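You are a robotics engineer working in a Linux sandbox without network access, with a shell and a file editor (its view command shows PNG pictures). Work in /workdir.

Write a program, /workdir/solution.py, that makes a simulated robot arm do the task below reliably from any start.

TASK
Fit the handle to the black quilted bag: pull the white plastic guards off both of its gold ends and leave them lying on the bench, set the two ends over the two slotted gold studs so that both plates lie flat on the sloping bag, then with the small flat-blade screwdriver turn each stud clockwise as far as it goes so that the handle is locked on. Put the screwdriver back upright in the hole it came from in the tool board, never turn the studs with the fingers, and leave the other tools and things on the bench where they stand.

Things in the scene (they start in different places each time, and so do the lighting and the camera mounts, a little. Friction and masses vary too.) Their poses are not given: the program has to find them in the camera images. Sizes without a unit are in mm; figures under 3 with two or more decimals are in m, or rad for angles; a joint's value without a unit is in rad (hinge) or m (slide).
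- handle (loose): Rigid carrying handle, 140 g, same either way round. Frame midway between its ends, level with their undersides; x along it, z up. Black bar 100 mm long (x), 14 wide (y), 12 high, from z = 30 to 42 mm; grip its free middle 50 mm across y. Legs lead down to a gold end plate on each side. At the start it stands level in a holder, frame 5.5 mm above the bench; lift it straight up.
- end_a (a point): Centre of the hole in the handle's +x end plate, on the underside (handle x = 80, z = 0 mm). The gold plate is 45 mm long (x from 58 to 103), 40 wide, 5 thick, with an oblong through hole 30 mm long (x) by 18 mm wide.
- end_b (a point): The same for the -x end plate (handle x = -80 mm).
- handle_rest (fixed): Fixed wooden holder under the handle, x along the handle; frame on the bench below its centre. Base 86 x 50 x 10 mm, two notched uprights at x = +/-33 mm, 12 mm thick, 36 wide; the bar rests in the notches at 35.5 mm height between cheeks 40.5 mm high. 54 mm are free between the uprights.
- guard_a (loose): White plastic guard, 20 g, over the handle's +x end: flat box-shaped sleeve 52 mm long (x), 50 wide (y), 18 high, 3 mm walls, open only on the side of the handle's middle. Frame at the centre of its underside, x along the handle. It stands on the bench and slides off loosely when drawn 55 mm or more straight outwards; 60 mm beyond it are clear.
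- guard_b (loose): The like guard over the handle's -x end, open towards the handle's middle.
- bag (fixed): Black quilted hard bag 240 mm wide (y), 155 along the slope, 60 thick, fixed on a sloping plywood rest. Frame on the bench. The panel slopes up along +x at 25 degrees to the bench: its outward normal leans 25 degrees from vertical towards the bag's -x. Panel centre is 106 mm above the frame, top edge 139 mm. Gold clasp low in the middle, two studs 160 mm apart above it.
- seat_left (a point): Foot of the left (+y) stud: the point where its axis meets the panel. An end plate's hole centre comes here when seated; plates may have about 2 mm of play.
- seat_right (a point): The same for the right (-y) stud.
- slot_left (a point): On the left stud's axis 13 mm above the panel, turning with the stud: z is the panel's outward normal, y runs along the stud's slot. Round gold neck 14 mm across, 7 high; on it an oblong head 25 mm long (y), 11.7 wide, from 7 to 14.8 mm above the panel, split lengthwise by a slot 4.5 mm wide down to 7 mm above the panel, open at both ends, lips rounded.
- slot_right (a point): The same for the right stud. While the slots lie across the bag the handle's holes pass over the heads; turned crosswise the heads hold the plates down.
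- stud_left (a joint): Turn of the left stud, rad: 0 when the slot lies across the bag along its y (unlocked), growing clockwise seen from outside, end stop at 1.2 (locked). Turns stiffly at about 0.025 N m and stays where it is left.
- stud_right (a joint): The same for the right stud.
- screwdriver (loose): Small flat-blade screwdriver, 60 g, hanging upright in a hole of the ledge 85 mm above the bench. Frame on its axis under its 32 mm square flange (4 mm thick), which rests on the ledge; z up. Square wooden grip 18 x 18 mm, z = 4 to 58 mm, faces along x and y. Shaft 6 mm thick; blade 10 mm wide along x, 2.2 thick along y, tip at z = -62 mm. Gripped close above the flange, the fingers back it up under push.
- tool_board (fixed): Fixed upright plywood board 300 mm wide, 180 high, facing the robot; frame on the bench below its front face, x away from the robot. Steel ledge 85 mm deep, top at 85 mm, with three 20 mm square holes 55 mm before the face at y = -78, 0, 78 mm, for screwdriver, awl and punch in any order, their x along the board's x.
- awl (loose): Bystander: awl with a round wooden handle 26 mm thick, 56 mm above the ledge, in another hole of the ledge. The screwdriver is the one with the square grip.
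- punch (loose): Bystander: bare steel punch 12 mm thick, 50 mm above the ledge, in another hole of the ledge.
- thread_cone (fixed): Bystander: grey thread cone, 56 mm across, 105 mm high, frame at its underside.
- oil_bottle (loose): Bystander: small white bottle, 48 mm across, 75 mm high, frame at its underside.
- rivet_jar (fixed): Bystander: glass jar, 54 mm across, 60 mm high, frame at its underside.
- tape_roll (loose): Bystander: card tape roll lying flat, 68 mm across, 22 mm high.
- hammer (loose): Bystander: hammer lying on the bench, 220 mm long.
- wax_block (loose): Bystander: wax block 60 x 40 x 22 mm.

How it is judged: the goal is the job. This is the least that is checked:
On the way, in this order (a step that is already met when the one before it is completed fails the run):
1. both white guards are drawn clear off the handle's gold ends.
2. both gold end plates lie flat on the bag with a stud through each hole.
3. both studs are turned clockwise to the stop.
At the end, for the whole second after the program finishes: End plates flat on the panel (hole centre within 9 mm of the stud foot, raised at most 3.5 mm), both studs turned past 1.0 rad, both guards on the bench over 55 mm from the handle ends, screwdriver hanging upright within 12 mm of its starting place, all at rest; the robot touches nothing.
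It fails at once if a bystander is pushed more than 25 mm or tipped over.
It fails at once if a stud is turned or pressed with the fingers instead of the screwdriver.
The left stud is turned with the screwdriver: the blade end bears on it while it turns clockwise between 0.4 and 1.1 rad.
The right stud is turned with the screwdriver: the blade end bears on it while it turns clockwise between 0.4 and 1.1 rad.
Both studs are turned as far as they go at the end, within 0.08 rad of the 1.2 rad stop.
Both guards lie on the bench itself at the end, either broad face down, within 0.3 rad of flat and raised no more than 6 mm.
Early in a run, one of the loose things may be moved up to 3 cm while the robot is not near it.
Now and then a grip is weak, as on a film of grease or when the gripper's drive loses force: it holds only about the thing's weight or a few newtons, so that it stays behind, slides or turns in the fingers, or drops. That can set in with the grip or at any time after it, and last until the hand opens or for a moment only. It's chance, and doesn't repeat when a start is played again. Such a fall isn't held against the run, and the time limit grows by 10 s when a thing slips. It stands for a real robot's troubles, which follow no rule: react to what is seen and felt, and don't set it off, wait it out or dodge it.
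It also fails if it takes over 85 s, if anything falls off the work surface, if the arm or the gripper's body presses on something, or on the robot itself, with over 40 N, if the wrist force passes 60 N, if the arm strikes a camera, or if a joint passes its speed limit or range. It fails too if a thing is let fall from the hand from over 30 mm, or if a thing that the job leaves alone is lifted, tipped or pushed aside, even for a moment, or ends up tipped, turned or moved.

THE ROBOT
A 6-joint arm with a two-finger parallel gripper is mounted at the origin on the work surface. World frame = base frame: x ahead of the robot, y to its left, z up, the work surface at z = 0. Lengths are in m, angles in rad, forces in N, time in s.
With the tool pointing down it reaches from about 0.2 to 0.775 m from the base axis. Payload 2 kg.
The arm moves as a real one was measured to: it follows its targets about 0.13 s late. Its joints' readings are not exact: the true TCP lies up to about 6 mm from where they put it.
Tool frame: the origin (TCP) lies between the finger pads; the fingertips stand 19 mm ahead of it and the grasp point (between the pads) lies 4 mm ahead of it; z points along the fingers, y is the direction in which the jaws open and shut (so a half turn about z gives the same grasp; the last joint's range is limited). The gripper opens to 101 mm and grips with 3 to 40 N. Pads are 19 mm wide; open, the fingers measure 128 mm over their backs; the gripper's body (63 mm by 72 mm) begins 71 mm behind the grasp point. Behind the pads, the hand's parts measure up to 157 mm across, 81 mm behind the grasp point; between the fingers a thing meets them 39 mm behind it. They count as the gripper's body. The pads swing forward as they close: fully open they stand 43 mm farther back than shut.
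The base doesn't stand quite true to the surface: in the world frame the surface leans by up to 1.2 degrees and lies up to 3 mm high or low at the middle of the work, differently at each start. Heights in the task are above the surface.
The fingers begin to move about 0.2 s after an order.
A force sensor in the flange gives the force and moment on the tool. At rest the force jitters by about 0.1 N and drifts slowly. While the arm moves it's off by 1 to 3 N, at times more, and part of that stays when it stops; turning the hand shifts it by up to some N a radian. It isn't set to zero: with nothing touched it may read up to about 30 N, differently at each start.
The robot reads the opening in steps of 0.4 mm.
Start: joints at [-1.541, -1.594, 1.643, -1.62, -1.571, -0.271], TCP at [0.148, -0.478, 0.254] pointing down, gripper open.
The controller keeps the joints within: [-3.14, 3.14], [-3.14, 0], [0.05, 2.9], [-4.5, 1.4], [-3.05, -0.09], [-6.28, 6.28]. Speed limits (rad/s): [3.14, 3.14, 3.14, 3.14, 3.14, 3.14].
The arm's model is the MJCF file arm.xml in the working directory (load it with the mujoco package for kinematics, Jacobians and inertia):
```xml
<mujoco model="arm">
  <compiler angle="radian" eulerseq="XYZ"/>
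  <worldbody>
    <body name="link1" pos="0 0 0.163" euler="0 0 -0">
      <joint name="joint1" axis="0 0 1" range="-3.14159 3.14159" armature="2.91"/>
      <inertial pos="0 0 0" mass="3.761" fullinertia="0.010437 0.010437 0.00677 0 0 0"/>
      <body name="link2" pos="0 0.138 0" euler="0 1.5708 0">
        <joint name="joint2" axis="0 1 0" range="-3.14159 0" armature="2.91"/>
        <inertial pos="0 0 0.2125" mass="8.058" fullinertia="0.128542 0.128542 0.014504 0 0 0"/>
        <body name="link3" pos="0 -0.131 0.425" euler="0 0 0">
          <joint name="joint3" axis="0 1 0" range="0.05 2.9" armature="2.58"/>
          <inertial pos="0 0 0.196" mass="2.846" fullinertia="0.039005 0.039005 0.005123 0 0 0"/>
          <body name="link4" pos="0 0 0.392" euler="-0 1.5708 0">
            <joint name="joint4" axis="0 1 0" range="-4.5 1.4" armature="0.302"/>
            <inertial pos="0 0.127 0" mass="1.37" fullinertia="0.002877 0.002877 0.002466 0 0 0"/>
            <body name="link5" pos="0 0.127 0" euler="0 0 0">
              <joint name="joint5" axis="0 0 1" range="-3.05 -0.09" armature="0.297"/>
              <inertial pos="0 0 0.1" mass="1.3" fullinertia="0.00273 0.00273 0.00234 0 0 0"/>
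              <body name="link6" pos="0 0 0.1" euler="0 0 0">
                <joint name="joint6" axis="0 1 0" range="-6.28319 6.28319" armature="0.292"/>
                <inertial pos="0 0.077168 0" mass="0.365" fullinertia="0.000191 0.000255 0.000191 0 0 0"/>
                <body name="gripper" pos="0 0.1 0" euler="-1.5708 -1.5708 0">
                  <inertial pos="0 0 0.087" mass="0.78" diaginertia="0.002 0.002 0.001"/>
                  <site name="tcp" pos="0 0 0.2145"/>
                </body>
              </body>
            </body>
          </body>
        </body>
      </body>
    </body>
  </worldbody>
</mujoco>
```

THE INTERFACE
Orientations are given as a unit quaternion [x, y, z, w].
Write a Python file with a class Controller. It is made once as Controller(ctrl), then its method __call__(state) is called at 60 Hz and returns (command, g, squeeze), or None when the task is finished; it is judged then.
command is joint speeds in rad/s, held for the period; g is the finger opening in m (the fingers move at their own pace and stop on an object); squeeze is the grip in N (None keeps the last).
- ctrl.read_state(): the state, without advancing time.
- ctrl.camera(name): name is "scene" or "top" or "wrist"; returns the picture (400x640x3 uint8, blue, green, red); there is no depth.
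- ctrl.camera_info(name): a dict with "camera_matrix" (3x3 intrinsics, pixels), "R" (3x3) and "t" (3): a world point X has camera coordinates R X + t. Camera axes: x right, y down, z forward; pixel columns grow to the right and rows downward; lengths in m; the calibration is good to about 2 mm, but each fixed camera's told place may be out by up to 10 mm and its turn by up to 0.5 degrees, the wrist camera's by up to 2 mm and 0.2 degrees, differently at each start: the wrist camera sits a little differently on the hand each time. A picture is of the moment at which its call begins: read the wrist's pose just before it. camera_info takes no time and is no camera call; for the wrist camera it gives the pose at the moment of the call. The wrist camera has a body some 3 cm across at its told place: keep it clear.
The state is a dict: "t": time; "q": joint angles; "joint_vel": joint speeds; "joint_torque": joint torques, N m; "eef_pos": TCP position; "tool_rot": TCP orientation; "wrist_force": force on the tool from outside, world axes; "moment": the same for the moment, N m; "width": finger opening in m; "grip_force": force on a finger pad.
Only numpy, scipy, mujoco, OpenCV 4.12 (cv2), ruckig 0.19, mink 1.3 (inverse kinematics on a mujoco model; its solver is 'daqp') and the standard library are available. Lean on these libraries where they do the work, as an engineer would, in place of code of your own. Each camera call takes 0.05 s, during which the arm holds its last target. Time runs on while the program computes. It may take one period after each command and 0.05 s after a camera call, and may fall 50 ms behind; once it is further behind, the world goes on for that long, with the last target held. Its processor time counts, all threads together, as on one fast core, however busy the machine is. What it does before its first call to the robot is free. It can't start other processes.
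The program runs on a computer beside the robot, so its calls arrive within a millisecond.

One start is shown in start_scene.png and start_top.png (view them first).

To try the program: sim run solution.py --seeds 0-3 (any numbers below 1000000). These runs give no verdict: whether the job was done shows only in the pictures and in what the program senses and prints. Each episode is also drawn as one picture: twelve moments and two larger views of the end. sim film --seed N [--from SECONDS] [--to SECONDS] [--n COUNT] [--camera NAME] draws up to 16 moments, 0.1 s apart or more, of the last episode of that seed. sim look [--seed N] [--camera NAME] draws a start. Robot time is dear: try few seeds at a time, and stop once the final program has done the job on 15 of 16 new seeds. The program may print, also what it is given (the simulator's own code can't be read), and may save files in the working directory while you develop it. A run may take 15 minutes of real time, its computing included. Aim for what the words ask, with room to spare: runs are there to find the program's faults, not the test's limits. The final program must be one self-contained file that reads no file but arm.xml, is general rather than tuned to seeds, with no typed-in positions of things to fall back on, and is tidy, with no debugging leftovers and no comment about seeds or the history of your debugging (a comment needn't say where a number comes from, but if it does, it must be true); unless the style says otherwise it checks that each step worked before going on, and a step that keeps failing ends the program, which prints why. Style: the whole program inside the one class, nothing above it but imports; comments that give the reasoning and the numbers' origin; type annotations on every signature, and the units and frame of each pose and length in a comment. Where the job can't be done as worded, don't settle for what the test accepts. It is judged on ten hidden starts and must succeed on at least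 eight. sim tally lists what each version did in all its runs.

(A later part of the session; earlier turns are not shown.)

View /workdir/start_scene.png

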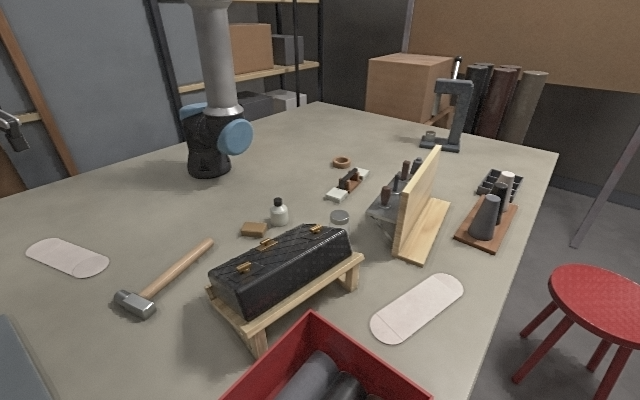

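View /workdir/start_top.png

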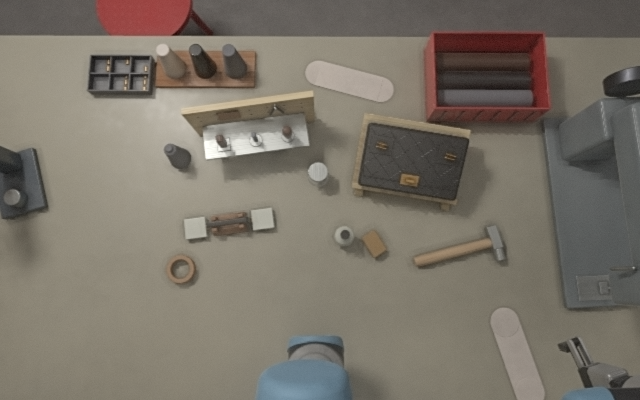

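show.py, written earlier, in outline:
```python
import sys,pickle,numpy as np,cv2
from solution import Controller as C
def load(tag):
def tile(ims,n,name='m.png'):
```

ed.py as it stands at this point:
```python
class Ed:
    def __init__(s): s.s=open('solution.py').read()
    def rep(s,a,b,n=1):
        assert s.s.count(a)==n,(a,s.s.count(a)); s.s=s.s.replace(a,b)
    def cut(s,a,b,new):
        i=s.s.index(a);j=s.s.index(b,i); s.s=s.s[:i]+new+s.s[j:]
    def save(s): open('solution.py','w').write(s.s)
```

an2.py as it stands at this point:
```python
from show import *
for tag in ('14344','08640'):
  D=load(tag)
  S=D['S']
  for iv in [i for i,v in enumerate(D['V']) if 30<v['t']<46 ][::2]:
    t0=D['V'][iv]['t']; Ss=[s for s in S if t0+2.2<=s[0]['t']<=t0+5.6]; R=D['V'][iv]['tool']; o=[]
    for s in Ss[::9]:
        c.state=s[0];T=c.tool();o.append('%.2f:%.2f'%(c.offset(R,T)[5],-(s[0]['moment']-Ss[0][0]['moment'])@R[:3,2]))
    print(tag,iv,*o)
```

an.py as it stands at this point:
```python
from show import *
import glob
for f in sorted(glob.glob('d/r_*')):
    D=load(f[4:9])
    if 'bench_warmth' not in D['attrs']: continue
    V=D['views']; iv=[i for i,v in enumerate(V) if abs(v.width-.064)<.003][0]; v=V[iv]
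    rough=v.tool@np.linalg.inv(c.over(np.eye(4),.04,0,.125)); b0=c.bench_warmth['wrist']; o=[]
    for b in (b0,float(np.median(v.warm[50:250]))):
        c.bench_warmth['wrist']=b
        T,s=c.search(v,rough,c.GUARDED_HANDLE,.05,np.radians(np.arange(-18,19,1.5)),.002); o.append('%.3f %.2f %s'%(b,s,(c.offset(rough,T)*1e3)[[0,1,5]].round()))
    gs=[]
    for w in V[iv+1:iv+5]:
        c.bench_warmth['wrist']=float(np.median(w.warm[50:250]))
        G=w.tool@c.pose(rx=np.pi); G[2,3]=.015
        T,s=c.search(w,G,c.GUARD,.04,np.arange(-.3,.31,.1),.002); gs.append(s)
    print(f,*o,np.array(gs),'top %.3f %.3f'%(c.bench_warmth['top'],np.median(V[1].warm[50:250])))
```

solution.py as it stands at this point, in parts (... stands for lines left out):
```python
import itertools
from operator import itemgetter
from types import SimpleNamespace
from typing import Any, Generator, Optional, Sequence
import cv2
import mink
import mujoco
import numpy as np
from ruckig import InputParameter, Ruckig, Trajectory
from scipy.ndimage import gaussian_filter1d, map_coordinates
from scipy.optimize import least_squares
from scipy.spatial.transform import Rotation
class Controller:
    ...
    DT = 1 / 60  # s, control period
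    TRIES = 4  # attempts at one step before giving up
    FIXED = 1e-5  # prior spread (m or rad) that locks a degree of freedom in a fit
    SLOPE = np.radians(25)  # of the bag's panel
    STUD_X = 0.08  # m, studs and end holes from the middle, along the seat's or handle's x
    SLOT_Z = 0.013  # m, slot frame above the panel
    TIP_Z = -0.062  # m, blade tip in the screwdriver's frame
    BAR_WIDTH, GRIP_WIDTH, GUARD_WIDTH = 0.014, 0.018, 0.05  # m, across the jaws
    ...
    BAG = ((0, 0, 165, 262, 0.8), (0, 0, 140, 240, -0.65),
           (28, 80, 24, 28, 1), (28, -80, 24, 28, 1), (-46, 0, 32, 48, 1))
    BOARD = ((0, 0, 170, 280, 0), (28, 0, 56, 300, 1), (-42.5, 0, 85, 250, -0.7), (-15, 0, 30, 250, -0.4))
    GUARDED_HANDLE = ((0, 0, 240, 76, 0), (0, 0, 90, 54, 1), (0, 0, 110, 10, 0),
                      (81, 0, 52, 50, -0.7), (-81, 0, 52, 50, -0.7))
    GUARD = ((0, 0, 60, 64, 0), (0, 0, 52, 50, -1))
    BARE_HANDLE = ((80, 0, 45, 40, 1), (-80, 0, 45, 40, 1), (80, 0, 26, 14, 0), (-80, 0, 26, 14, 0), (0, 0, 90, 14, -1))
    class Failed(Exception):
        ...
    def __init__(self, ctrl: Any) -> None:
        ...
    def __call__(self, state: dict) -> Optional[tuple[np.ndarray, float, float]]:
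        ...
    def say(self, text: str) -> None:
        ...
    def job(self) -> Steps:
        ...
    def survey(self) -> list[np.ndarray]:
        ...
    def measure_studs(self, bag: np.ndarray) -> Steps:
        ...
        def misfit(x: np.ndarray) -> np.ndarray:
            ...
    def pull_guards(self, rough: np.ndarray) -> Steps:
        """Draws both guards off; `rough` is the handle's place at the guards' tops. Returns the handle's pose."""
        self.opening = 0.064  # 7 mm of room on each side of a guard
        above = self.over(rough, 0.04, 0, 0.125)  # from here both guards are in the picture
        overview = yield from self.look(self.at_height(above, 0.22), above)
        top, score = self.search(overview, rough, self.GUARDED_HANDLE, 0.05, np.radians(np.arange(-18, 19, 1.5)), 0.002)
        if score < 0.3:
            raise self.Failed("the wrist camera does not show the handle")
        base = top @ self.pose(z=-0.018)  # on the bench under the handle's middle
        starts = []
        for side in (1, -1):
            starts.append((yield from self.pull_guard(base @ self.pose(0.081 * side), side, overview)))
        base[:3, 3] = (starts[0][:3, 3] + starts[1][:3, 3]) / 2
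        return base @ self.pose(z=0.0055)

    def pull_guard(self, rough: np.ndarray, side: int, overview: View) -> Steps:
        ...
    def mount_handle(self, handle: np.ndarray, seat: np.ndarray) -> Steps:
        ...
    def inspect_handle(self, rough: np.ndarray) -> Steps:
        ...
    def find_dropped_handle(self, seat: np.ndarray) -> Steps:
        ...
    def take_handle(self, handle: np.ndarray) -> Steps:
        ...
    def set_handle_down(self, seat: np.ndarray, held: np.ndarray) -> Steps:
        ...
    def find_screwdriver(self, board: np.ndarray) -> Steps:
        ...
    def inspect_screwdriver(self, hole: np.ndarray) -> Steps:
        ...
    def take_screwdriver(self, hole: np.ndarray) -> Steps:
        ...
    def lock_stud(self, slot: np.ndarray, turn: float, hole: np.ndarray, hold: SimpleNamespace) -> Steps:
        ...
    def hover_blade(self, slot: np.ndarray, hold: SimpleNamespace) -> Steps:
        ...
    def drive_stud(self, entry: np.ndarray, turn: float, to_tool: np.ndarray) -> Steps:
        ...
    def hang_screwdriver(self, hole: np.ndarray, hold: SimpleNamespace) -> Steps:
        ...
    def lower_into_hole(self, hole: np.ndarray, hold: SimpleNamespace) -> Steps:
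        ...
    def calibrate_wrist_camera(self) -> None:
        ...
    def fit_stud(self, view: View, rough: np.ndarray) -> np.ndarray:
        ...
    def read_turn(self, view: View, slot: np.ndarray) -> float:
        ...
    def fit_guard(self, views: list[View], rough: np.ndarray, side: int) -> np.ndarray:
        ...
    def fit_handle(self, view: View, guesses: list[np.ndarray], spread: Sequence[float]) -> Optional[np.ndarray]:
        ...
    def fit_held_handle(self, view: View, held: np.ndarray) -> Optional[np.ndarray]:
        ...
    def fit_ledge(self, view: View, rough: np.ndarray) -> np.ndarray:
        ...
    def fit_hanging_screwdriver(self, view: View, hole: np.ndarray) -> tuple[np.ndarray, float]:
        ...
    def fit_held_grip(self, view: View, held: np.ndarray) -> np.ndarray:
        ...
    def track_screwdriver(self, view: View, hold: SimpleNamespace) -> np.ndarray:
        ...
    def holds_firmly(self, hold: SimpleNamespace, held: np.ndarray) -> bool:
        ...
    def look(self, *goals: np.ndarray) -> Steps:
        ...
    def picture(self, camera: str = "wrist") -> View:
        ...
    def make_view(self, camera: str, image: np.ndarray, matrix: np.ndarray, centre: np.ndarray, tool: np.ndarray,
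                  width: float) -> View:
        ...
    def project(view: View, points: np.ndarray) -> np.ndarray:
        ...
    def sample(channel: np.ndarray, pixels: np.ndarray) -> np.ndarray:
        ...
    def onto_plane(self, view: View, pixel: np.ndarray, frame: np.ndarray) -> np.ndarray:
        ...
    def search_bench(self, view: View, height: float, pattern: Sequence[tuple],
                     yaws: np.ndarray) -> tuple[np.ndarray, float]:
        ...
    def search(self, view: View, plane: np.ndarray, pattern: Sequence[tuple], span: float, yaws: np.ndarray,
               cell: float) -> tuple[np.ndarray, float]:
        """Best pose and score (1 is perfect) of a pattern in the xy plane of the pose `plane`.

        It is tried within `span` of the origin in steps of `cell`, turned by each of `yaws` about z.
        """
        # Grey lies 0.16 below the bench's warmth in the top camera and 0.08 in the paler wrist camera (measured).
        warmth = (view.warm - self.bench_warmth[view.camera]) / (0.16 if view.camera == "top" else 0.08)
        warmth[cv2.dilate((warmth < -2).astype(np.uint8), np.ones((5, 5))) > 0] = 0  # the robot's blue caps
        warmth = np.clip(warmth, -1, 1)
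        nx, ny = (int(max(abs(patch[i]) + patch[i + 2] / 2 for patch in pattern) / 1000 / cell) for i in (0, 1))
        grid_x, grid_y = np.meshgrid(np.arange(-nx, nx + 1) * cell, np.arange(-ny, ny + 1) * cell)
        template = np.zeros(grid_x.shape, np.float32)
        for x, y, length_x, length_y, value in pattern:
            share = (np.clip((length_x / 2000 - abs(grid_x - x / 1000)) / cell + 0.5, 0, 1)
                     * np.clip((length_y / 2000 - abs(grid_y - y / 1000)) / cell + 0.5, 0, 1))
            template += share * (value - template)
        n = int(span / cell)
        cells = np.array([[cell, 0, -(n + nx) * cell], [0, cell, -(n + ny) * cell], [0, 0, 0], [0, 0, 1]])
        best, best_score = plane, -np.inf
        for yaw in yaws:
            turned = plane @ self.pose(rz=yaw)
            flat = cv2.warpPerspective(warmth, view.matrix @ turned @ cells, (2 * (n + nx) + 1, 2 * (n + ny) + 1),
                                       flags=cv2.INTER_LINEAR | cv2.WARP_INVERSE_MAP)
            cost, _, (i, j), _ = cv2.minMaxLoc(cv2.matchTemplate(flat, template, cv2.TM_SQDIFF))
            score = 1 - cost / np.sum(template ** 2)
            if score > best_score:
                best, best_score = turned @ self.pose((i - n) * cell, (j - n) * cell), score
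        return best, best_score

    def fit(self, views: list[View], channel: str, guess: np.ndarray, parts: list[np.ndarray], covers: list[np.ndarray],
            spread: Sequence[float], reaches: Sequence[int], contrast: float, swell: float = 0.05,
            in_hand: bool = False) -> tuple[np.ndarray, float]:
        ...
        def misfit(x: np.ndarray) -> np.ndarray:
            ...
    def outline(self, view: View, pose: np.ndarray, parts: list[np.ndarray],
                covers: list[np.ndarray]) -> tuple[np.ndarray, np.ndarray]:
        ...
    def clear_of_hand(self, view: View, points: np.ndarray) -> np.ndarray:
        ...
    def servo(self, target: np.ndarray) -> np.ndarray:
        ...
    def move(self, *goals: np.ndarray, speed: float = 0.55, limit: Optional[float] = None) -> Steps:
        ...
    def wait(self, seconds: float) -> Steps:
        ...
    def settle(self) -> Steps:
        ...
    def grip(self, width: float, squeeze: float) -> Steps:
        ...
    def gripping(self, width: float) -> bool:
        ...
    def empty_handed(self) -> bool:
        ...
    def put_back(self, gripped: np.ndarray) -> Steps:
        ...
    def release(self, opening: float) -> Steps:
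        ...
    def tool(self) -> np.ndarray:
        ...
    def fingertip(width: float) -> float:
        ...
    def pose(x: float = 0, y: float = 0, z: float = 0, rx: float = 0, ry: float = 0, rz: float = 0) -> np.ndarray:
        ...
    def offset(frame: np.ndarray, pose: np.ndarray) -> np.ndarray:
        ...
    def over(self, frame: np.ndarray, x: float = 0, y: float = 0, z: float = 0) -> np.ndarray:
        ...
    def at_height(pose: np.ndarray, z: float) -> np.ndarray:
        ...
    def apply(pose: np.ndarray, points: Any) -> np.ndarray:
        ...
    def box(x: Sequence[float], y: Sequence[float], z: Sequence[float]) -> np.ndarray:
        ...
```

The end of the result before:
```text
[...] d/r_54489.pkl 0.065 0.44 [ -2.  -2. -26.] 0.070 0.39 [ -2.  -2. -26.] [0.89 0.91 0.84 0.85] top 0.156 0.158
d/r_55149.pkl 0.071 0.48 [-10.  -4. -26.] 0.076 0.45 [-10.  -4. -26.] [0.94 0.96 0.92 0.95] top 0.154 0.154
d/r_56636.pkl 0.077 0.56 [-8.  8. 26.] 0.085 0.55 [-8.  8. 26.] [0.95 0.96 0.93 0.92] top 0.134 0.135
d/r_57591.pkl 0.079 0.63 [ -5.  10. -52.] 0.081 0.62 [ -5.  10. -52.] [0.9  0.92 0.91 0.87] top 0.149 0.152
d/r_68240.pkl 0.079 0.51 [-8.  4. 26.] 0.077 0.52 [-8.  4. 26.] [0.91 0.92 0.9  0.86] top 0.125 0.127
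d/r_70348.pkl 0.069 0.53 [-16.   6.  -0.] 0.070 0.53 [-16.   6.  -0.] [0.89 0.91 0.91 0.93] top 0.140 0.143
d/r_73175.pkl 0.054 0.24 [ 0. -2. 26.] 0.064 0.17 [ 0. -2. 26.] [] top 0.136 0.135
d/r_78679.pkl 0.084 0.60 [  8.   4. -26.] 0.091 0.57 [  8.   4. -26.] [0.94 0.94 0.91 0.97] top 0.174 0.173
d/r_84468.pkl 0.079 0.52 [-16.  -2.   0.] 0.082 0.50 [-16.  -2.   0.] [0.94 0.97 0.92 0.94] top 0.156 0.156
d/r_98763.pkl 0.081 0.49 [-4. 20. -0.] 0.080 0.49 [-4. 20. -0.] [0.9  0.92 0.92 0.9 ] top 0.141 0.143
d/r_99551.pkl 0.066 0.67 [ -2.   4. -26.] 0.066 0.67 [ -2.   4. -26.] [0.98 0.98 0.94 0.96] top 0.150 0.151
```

```bash
cd /workdir; python - <<'E'
from show import *
D=load('73175');v=D['views'][6];w=(v.warm-c.bench_warmth['wrist'])/.08
print(np.percentile(w[70:130,300:360],[5,50,95]),np.percentile(w[180:300,330:345],[5,50,95]))
from ed import Ed
e=Ed();rep=e.rep
rep('''        warmth[cv2.dilate((warmth < -2).astype(np.uint8), np.ones((5, 5))) > 0] = 0  # the robot's blue caps
''','''        if view.camera == "top":  # it sees the robot's blue caps, which must not pass for grey things
            warmth[cv2.dilate((warmth < -2).astype(np.uint8), np.ones((5, 5))) > 0] = 0
''')
e.save()
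E
python an.py | cut -c1-50
cat > an2.py <<'E'
from show import *
import glob
P=((0,0,240,76,0),(0,0,86,50,1),(0,0,110,14,-.7),(81,0,52,50,-.9),(-81,0,52,50,-.9));o=[]
for f in sorted(glob.glob('d/r_*')):
    D=load(f[4:9])
    if 'bench_warmth' not in D['attrs']: continue
    V=D['views']; iv=[i for i,v in enumerate(V) if abs(v.width-.064)<.003][0]; v=V[iv]
    rough=v.tool@np.linalg.inv(c.over(np.eye(4),.04,0,.125))
    o.append(c.search(v,rough,P,.05,np.radians(np.arange(-18,19,1.5)),.002)[1])
print(np.sort(o))
E
python an2.py
```

```text
[-1.13 -1.07 -1.02] [-1.19 -1.1   2.67]
d/r_00358.pkl 0.068 0.69 [ 12.  -0. -26.] 0.067 0.
d/r_06338.pkl 0.055 0.59 [-10.   2.   0.] 0.059 0.
d/r_08640.pkl 0.061 0.54 [ 12. -14.  26.] 0.068 0.
d/r_10231.pkl 0.071 0.44 [ -6.  10. -26.] 0.075 0.
d/r_11183.pkl 0.072 0.59 [-18.   2. -26.] 0.075 0.
d/r_12800.pkl 0.093 0.52 [ 4.  0. 26.] 0.093 0.52 
d/r_14344.pkl 0.075 0.56 [-4.  2. 26.] 0.077 0.55 
d/r_18919.pkl 0.068 0.52 [-12.   5.  52.] 0.070 0.
d/r_22293.pkl 0.073 0.53 [  6. -10.  26.] 0.076 0.
d/r_25259.pkl 0.083 0.51 [4. 2. 0.] 0.087 0.50 [4.
d/r_27103.pkl 0.072 0.55 [-18.   8.  -0.] 0.071 0.
d/r_27263.pkl 0.069 0.65 [ 10.   8. -26.] 0.075 0.
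d/r_28927.pkl 0.060 0.54 [-14.  -0.  26.] 0.065 0.
d/r_40519.pkl 0.085 0.62 [-14.   4.  26.] 0.086 0.
d/r_46181.pkl 0.072 0.58 [-8.  8. 26.] 0.081 0.54 
d/r_54489.pkl 0.065 0.44 [ -2.  -2. -26.] 0.070 0.
d/r_55149.pkl 0.071 0.48 [-10.  -4. -26.] 0.076 0.
d/r_56636.pkl 0.077 0.56 [-8.  8. 26.] 0.085 0.55 
d/r_57591.pkl 0.079 0.63 [ -5.  10. -52.] 0.081 0.
d/r_68240.pkl 0.079 0.51 [-8.  4. 26.] 0.077 0.52 
d/r_70348.pkl 0.069 0.53 [-16.   6.  -0.] 0.070 0.
d/r_73175.pkl 0.054 0.24 [ 0. -2. 26.] 0.064 0.17 
d/r_78679.pkl 0.084 0.60 [  8.   4. -26.] 0.091 0.
d/r_84468.pkl 0.079 0.52 [-16.  -2.   0.] 0.082 0.
d/r_98763.pkl 0.081 0.49 [-4. 20. -0.] 0.080 0.49 
d/r_99551.pkl 0.066 0.67 [ -2.   4. -26.] 0.066 0.
[0.55 0.68 0.7  0.71 0.71 0.71 0.71 0.71 0.72 0.72 0.73 0.73 0.74 0.74 0.75 0.75 0.75 0.76 0.76 0.76 0.77 0.79 0.79 0.79 0.8  0.81]
```

```bash
cd /workdir; python - <<'E'
from ed import Ed
e=Ed();rep=e.rep
rep('''    GUARD = (''','''    # From close by the black bar is resolved, which the top camera blurs into the wooden holder.
    GUARDED_HANDLE_CLOSE = ((0, 0, 240, 76, 0), (0, 0, 86, 50, 1), (0, 0, 110, 14, -0.7),
                            (81, 0, 52, 50, -0.9), (-81, 0, 52, 50, -0.9))
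    GUARD = (''')
rep('''        top, score = self.search(overview, rough, self.GUARDED_HANDLE, 0.05, np.radians(np.arange(-18, 19, 1.5)), 0.002)
        if score < 0.3:
''','''        yaws = np.radians(np.arange(-18, 19, 1.5))
        top, score = self.search(overview, rough, self.GUARDED_HANDLE_CLOSE, 0.05, yaws, 0.002)
        if score < 0.2:
''')
e.save()
E
sim run solution.py --seeds 306,400-407 | grep -v "guard drawn off by 6[01]\|hangs [01] mm\|printed\|drawn, pic"
```

```text
seed 306: ran (72.22 s)
  peaks (forces smoothed over 0.04 s; joint_speed as a share of its limit): {'wrist_N': 10.54, 'joint_speed': 0.81}
     19.0 s  the handle slipped as it was lifted
     20.4 s  the handle is not seated, fetching it again
     29.3 s  handle seated, its holes seen within 3 mm of the studs
     44.0 s  stud seen at 1.20 rad
     46.0 s  the screwdriver slipped, hanging it up to grip it afresh
     64.2 s  stud seen at 1.20 rad
     70.9 s  done: handle locked on, screwdriver back in its hole
seed 400: ran (55.2 s)
  peaks (forces smoothed over 0.04 s; joint_speed as a share of its limit): {'wrist_N': 13.62, 'joint_speed': 0.82}
     24.8 s  handle seated, its holes seen within 2 mm of the studs
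     39.5 s  stud seen at 1.20 rad
     47.1 s  stud seen at 1.20 rad
     53.9 s  done: handle locked on, screwdriver back in its hole
seed 401: ran (55.73 s)
  peaks (forces smoothed over 0.04 s; joint_speed as a share of its limit): {'wrist_N': 12.37, 'joint_speed': 0.75}
     25.1 s  handle seated, its holes seen within 2 mm of the studs
     40.2 s  stud seen at 1.20 rad
     47.8 s  stud seen at 1.20 rad
     54.4 s  screwdriver hangs 2 mm from the hole's centre
     54.4 s  done: handle locked on, screwdriver back in its hole
seed 402: ran (54.62 s)
  peaks (forces smoothed over 0.04 s; joint_speed as a share of its limit): {'wrist_N': 12.26, 'joint_speed': 0.81}
     24.6 s  handle seated, its holes seen within 2 mm of the studs
     39.0 s  stud seen at 1.22 rad
     46.6 s  stud seen at 1.20 rad
     53.3 s  done: handle locked on, screwdriver back in its hole
seed 403: ran (55.08 s)
  peaks (forces smoothed over 0.04 s; joint_speed as a share of its limit): {'wrist_N': 12.72, 'joint_speed': 0.82}
     24.7 s  handle seated, its holes seen within 3 mm of the studs
     39.4 s  stud seen at 1.20 rad
     47.0 s  stud seen at 1.20 rad
     53.7 s  done: handle locked on, screwdriver back in its hole
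seed 404: ran (55.32 s)
  peaks (forces smoothed over 0.04 s; joint_speed as a share of its limit): {'wrist_N': 10.69, 'joint_speed': 0.8}
     25.1 s  handle seated, its holes seen within 2 mm of the studs
     39.9 s  stud seen at 1.20 rad
     47.4 s  stud seen at 1.20 rad
     54.0 s  done: handle locked on, screwdriver back in its hole
seed 405: ran (55.6 s)
  peaks (forces smoothed over 0.04 s; joint_speed as a share of its limit): {'wrist_N': 12.57, 'joint_speed': 0.79}
     24.9 s  handle seated, its holes seen within 3 mm of the studs
     39.7 s  stud seen at 1.22 rad
     47.4 s  stud seen at 1.24 rad
     54.2 s  done: handle locked on, screwdriver back in its hole
seed 406: ran (55.52 s)
  peaks (forces smoothed over 0.04 s; joint_speed as a share of its limit): {'wrist_N': 13.36, 'joint_speed': 0.79}
     24.9 s  handle seated, its holes seen within 3 mm of the studs
     39.8 s  stud seen at 1.20 rad
     47.6 s  stud seen at 1.18 rad
     54.2 s  done: handle locked on, screwdriver back in its hole
seed 407: ran (55.23 s)
  peaks (forces smoothed over 0.04 s; joint_speed as a share of its limit): {'wrist_N': 12.89, 'joint_speed': 0.82}
     24.8 s  handle seated, its holes seen within 2 mm of the studs
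     39.5 s  stud seen at 1.22 rad
     47.1 s  stud seen at 1.20 rad
     53.9 s  done: handle locked on, screwdriver back in its hole
9 run
```

```bash
cd /workdir; sim run solution.py --seeds 408-415 | grep -v "guard drawn off by 6[01]\|hangs [01] mm\|printed\|drawn, pic"
python - <<'E'
import cv2,glob,numpy as np
fs=[sorted(glob.glob(f'pics/film_*_{s}.png'))[-1] for s in range(400,416)]
ims=[cv2.imread(f) for f in fs]
t=[cv2.resize(i[760:1020,700:1120],None,fx=1.15,fy=1.15,interpolation=cv2.INTER_CUBIC) for i in ims]
cv2.imwrite('m.png',np.vstack([np.hstack(t[i:i+4]) for i in range(0,16,4)]))
t=[i[760:1000,60:540] for i in ims]
cv2.imwrite('m1.png',np.vstack([np.hstack(t[i:i+4]) for i in range(0,16,4)]))
E
```

View /workdir/m.png

View /workdir/m1.png

```text
seed 408: ran (55.47 s)
  peaks (forces smoothed over 0.04 s; joint_speed as a share of its limit): {'wrist_N': 12.64, 'joint_speed': 0.78}
     25.1 s  handle seated, its holes seen within 2 mm of the studs
     39.8 s  stud seen at 1.20 rad
     47.3 s  stud seen at 1.20 rad
     54.1 s  done: handle locked on, screwdriver back in its hole
seed 409: ran (59.28 s)
  peaks (forces smoothed over 0.04 s; joint_speed as a share of its limit): {'wrist_N': 11.64, 'joint_speed': 0.82}
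     19.0 s  the handle slipped as it was lifted
     20.4 s  the handle is not seated, fetching it again
     28.8 s  handle seated, its holes seen within 3 mm of the studs
     43.6 s  stud seen at 1.20 rad
     51.2 s  stud seen at 1.20 rad
     57.9 s  done: handle locked on, screwdriver back in its hole
seed 410: ran (67.62 s)
  peaks (forces smoothed over 0.04 s; joint_speed as a share of its limit): {'wrist_N': 12.56, 'joint_speed': 0.82}
     25.0 s  handle seated, its holes seen within 4 mm of the studs
     34.2 s  the screwdriver slipped, hanging it up to grip it afresh
     52.1 s  stud seen at 1.20 rad
     59.5 s  stud seen at 1.20 rad
     66.3 s  done: handle locked on, screwdriver back in its hole
seed 411: ran (55.03 s)
  peaks (forces smoothed over 0.04 s; joint_speed as a share of its limit): {'wrist_N': 10.34, 'joint_speed': 0.81}
     15.1 s  guard drawn off by 59 mm
     24.7 s  handle seated, its holes seen within 2 mm of the studs
     39.5 s  stud seen at 1.22 rad
     47.0 s  stud seen at 1.20 rad
     53.7 s  done: handle locked on, screwdriver back in its hole
seed 412: ran (55.5 s)
  peaks (forces smoothed over 0.04 s; joint_speed as a share of its limit): {'wrist_N': 13.61, 'joint_speed': 0.76}
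     10.5 s  guard drawn off by 59 mm
     24.9 s  handle seated, its holes seen within 3 mm of the studs
     39.7 s  stud seen at 1.18 rad
     47.3 s  stud seen at 1.20 rad
     54.1 s  done: handle locked on, screwdriver back in its hole
seed 413: ran (59.67 s)
  peaks (forces smoothed over 0.04 s; joint_speed as a share of its limit): {'wrist_N': 11.61, 'joint_speed': 0.78}
     19.0 s  the handle slipped as it was lifted
     20.4 s  the handle is not seated, fetching it again
     29.1 s  handle seated, its holes seen within 3 mm of the studs
     43.8 s  stud seen at 1.20 rad
     51.5 s  stud seen at 1.20 rad
     58.3 s  done: handle locked on, screwdriver back in its hole
seed 414: ran (81.2 s)
  peaks (forces smoothed over 0.04 s; joint_speed as a share of its limit): {'wrist_N': 12.09, 'joint_speed': 0.82}
     24.9 s  handle seated, its holes seen within 5 mm of the studs
     34.5 s  the screwdriver slipped, hanging it up to grip it afresh
     52.8 s  stud seen at 1.20 rad
     54.9 s  the screwdriver slipped, hanging it up to grip it afresh
     73.0 s  stud seen at 1.22 rad
     79.8 s  done: handle locked on, screwdriver back in its hole
seed 415: ran (55.72 s)
  peaks (forces smoothed over 0.04 s; joint_speed as a share of its limit): {'wrist_N': 11.69, 'joint_speed': 0.79}
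     25.2 s  handle seated, its holes seen within 3 mm of the studs
     40.0 s  stud seen at 1.20 rad
     47.7 s  stud seen at 1.20 rad
     54.4 s  done: handle locked on, screwdriver back in its hole
8 run
```

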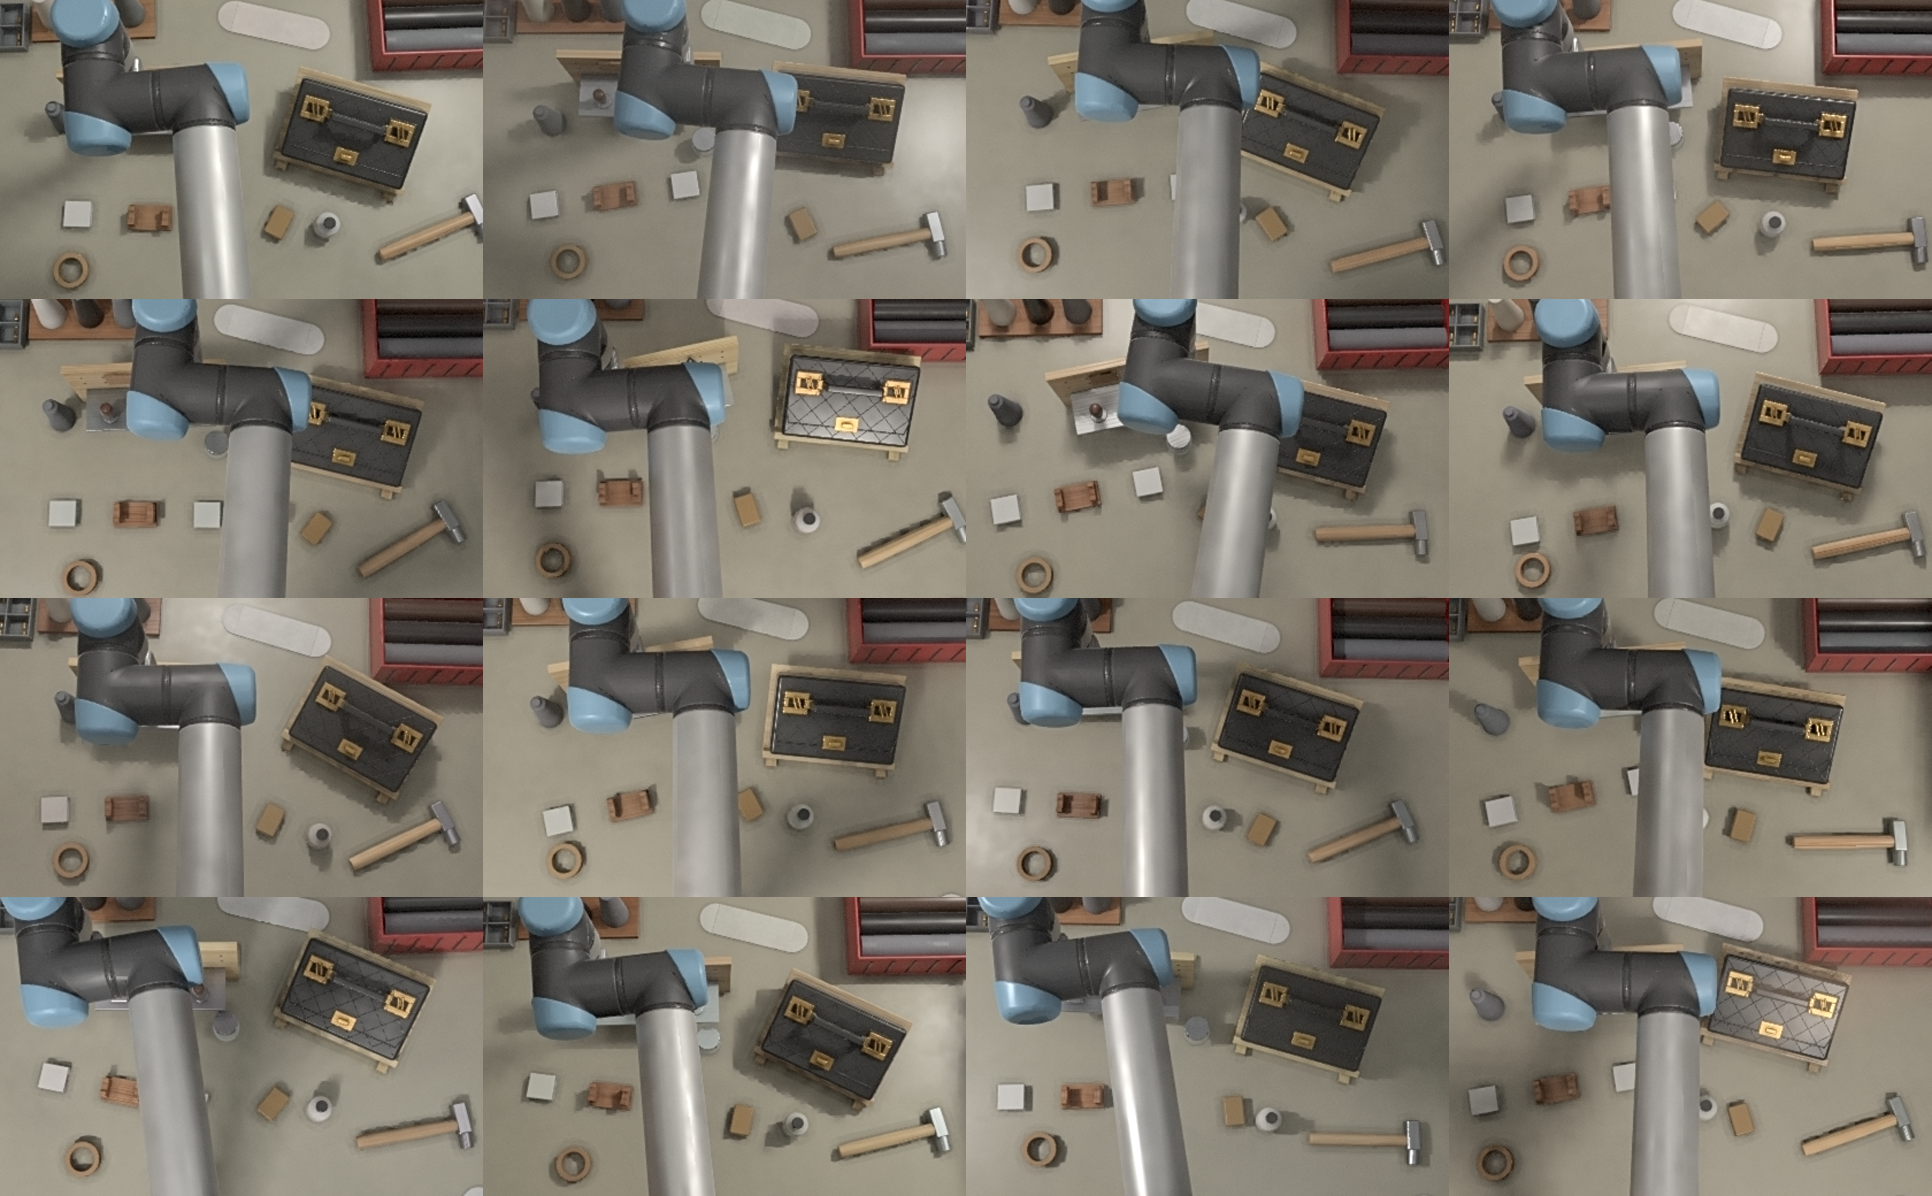

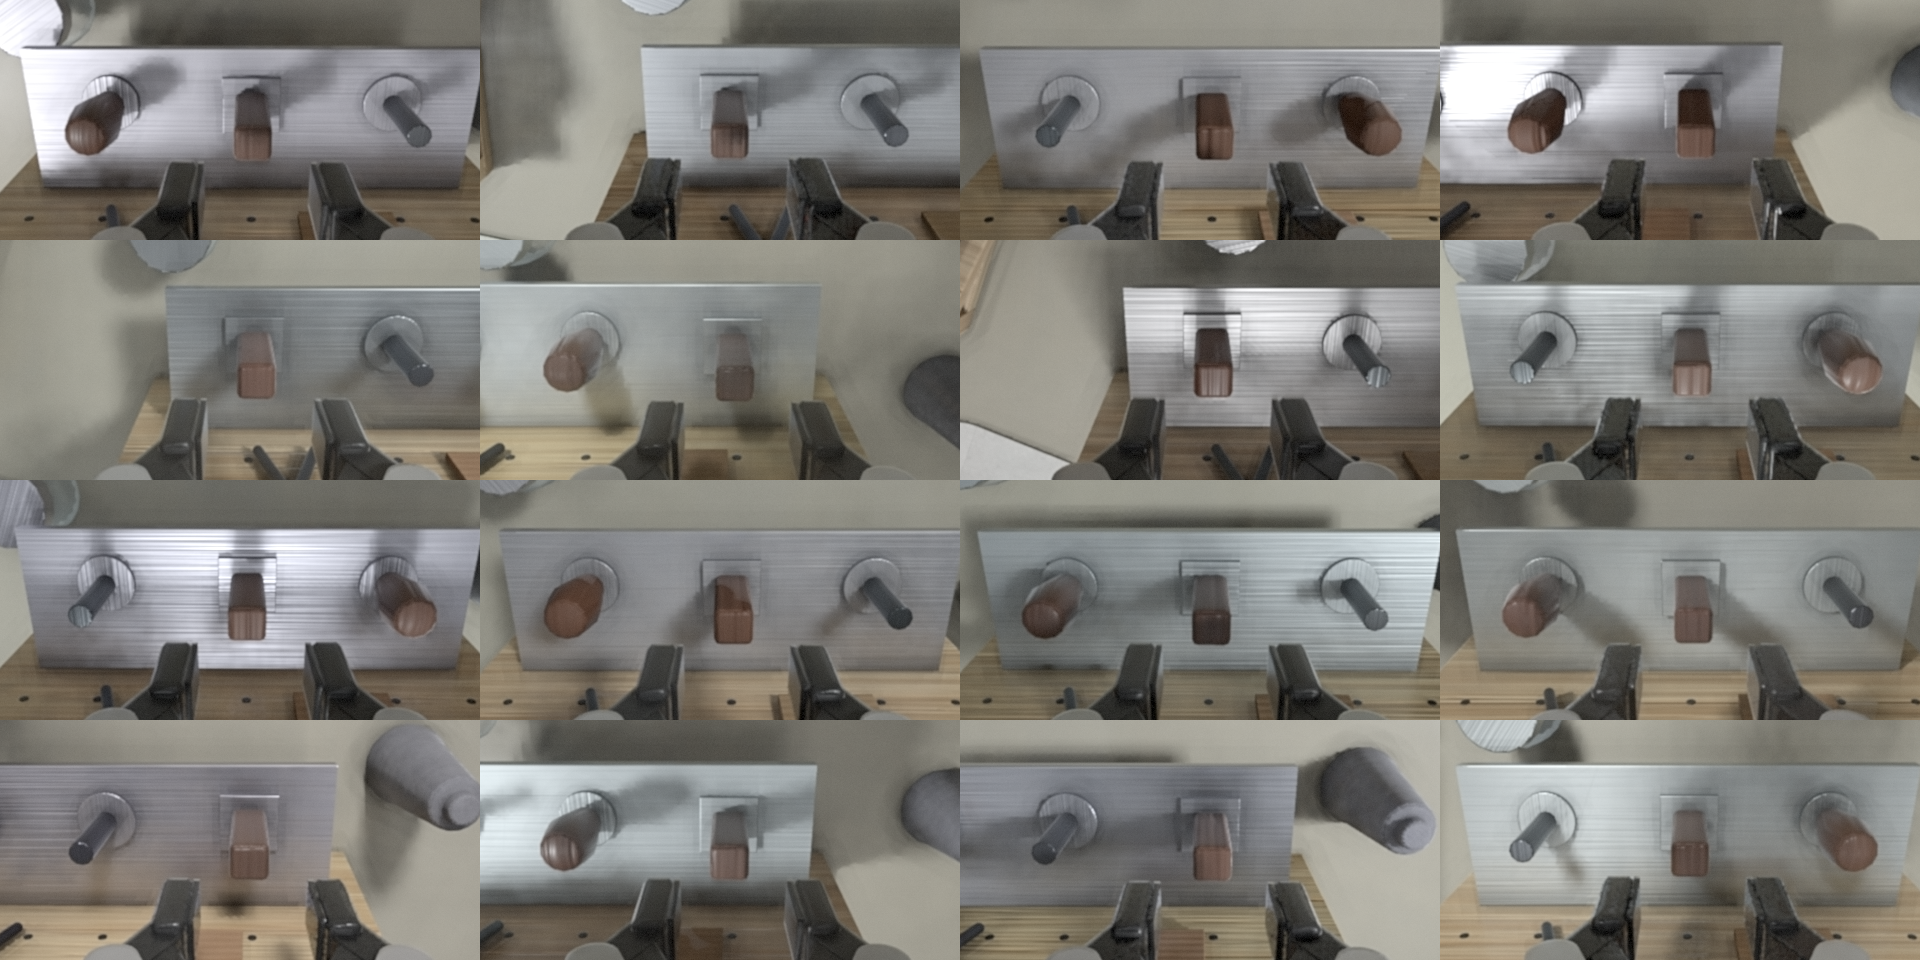

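```bash
cd /workdir; for a in "414 31.5 34.5" "414 52.8 54.9" "410 31.2 34.2" "306 44 46"; do set -- $a; sim film --seed $1 --from $2 --to $3 --n 4 --camera wrist; done; ls -t pics/part* | head -4; python - <<'E'
import cv2,glob,os,numpy as np
fs=sorted(glob.glob('pics/part*'),key=os.path.getmtime)[-4:]
ims=[cv2.imread(f) for f in fs]; print([i.shape for i in ims]); cv2.imwrite('m.png',np.vstack(ims))
E
sim tally solution.py | tail -20
```

View /workdir/m.png

```text
picture: /workdir/pics/part_1_414.png
picture: /workdir/pics/part_2_414.png
picture: /workdir/pics/part_3_410.png
picture: /workdir/pics/part_4_306.png
pics/part_4_306.png
pics/part_3_410.png
pics/part_2_414.png
pics/part_1_414.png
[(900, 1200, 3), (900, 1200, 3), (900, 1200, 3), (900, 1200, 3)]
versions 1-3: 5 runs
version 4, dev.py: 3 runs, on seeds 11,17,26; peak wrist force 12 N, highest fall 0 mm, largest shift of a thing to be left alone 1 mm
version 5, dev.py: 6 runs, on seeds 100-105; peak wrist force 33 N, highest fall 0 mm, largest shift of a thing to be left alone 4 mm
version 6, dev.py: 8 runs, on seeds 100,103,106-111; peak wrist force 13 N, highest fall 0 mm, largest shift of a thing to be left alone 3 mm
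version 7, dev.py: 1 runs, on seeds 103; peak wrist force 11 N, highest fall 5 mm, largest shift of a thing to be left alone 1 mm
version 8, dev.py: 1 runs, on seeds 108; peak wrist force 5 N, highest fall 91 mm, largest shift of a thing to be left alone 0 mm
version 9, dev.py: 1 runs, on seeds 112; peak wrist force 5 N, highest fall 34 mm, largest shift of a thing to be left alone 41 mm
version 10, dev.py: 12 runs, on seeds 200-211; peak wrist force 14 N, highest fall 0 mm, largest shift of a thing to be left alone 2 mm
version 11, dev.py: 1 runs, on seeds 210; peak wrist force 21 N, highest fall 0 mm, largest shift of a thing to be left alone 2 mm
version 12, dev.py: 1 runs, on seeds 206; peak wrist force 25 N, highest fall 22 mm, largest shift of a thing to be left alone 1 mm
version 13, solution.py: 8 runs, on seeds 300-307; peak wrist force 14 N, highest fall 0 mm, largest shift of a thing to be left alone 3 mm
version 14, dev.py: 1 runs, on seeds 306; peak wrist force 2 N, highest fall 0 mm, largest shift of a thing to be left alone 0 mm
version 15, solution.py as it stands: 17 runs, on seeds 306,400-415; peak wrist force 14 N, highest fall 0 mm, largest shift of a thing to be left alone 15 mm
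```

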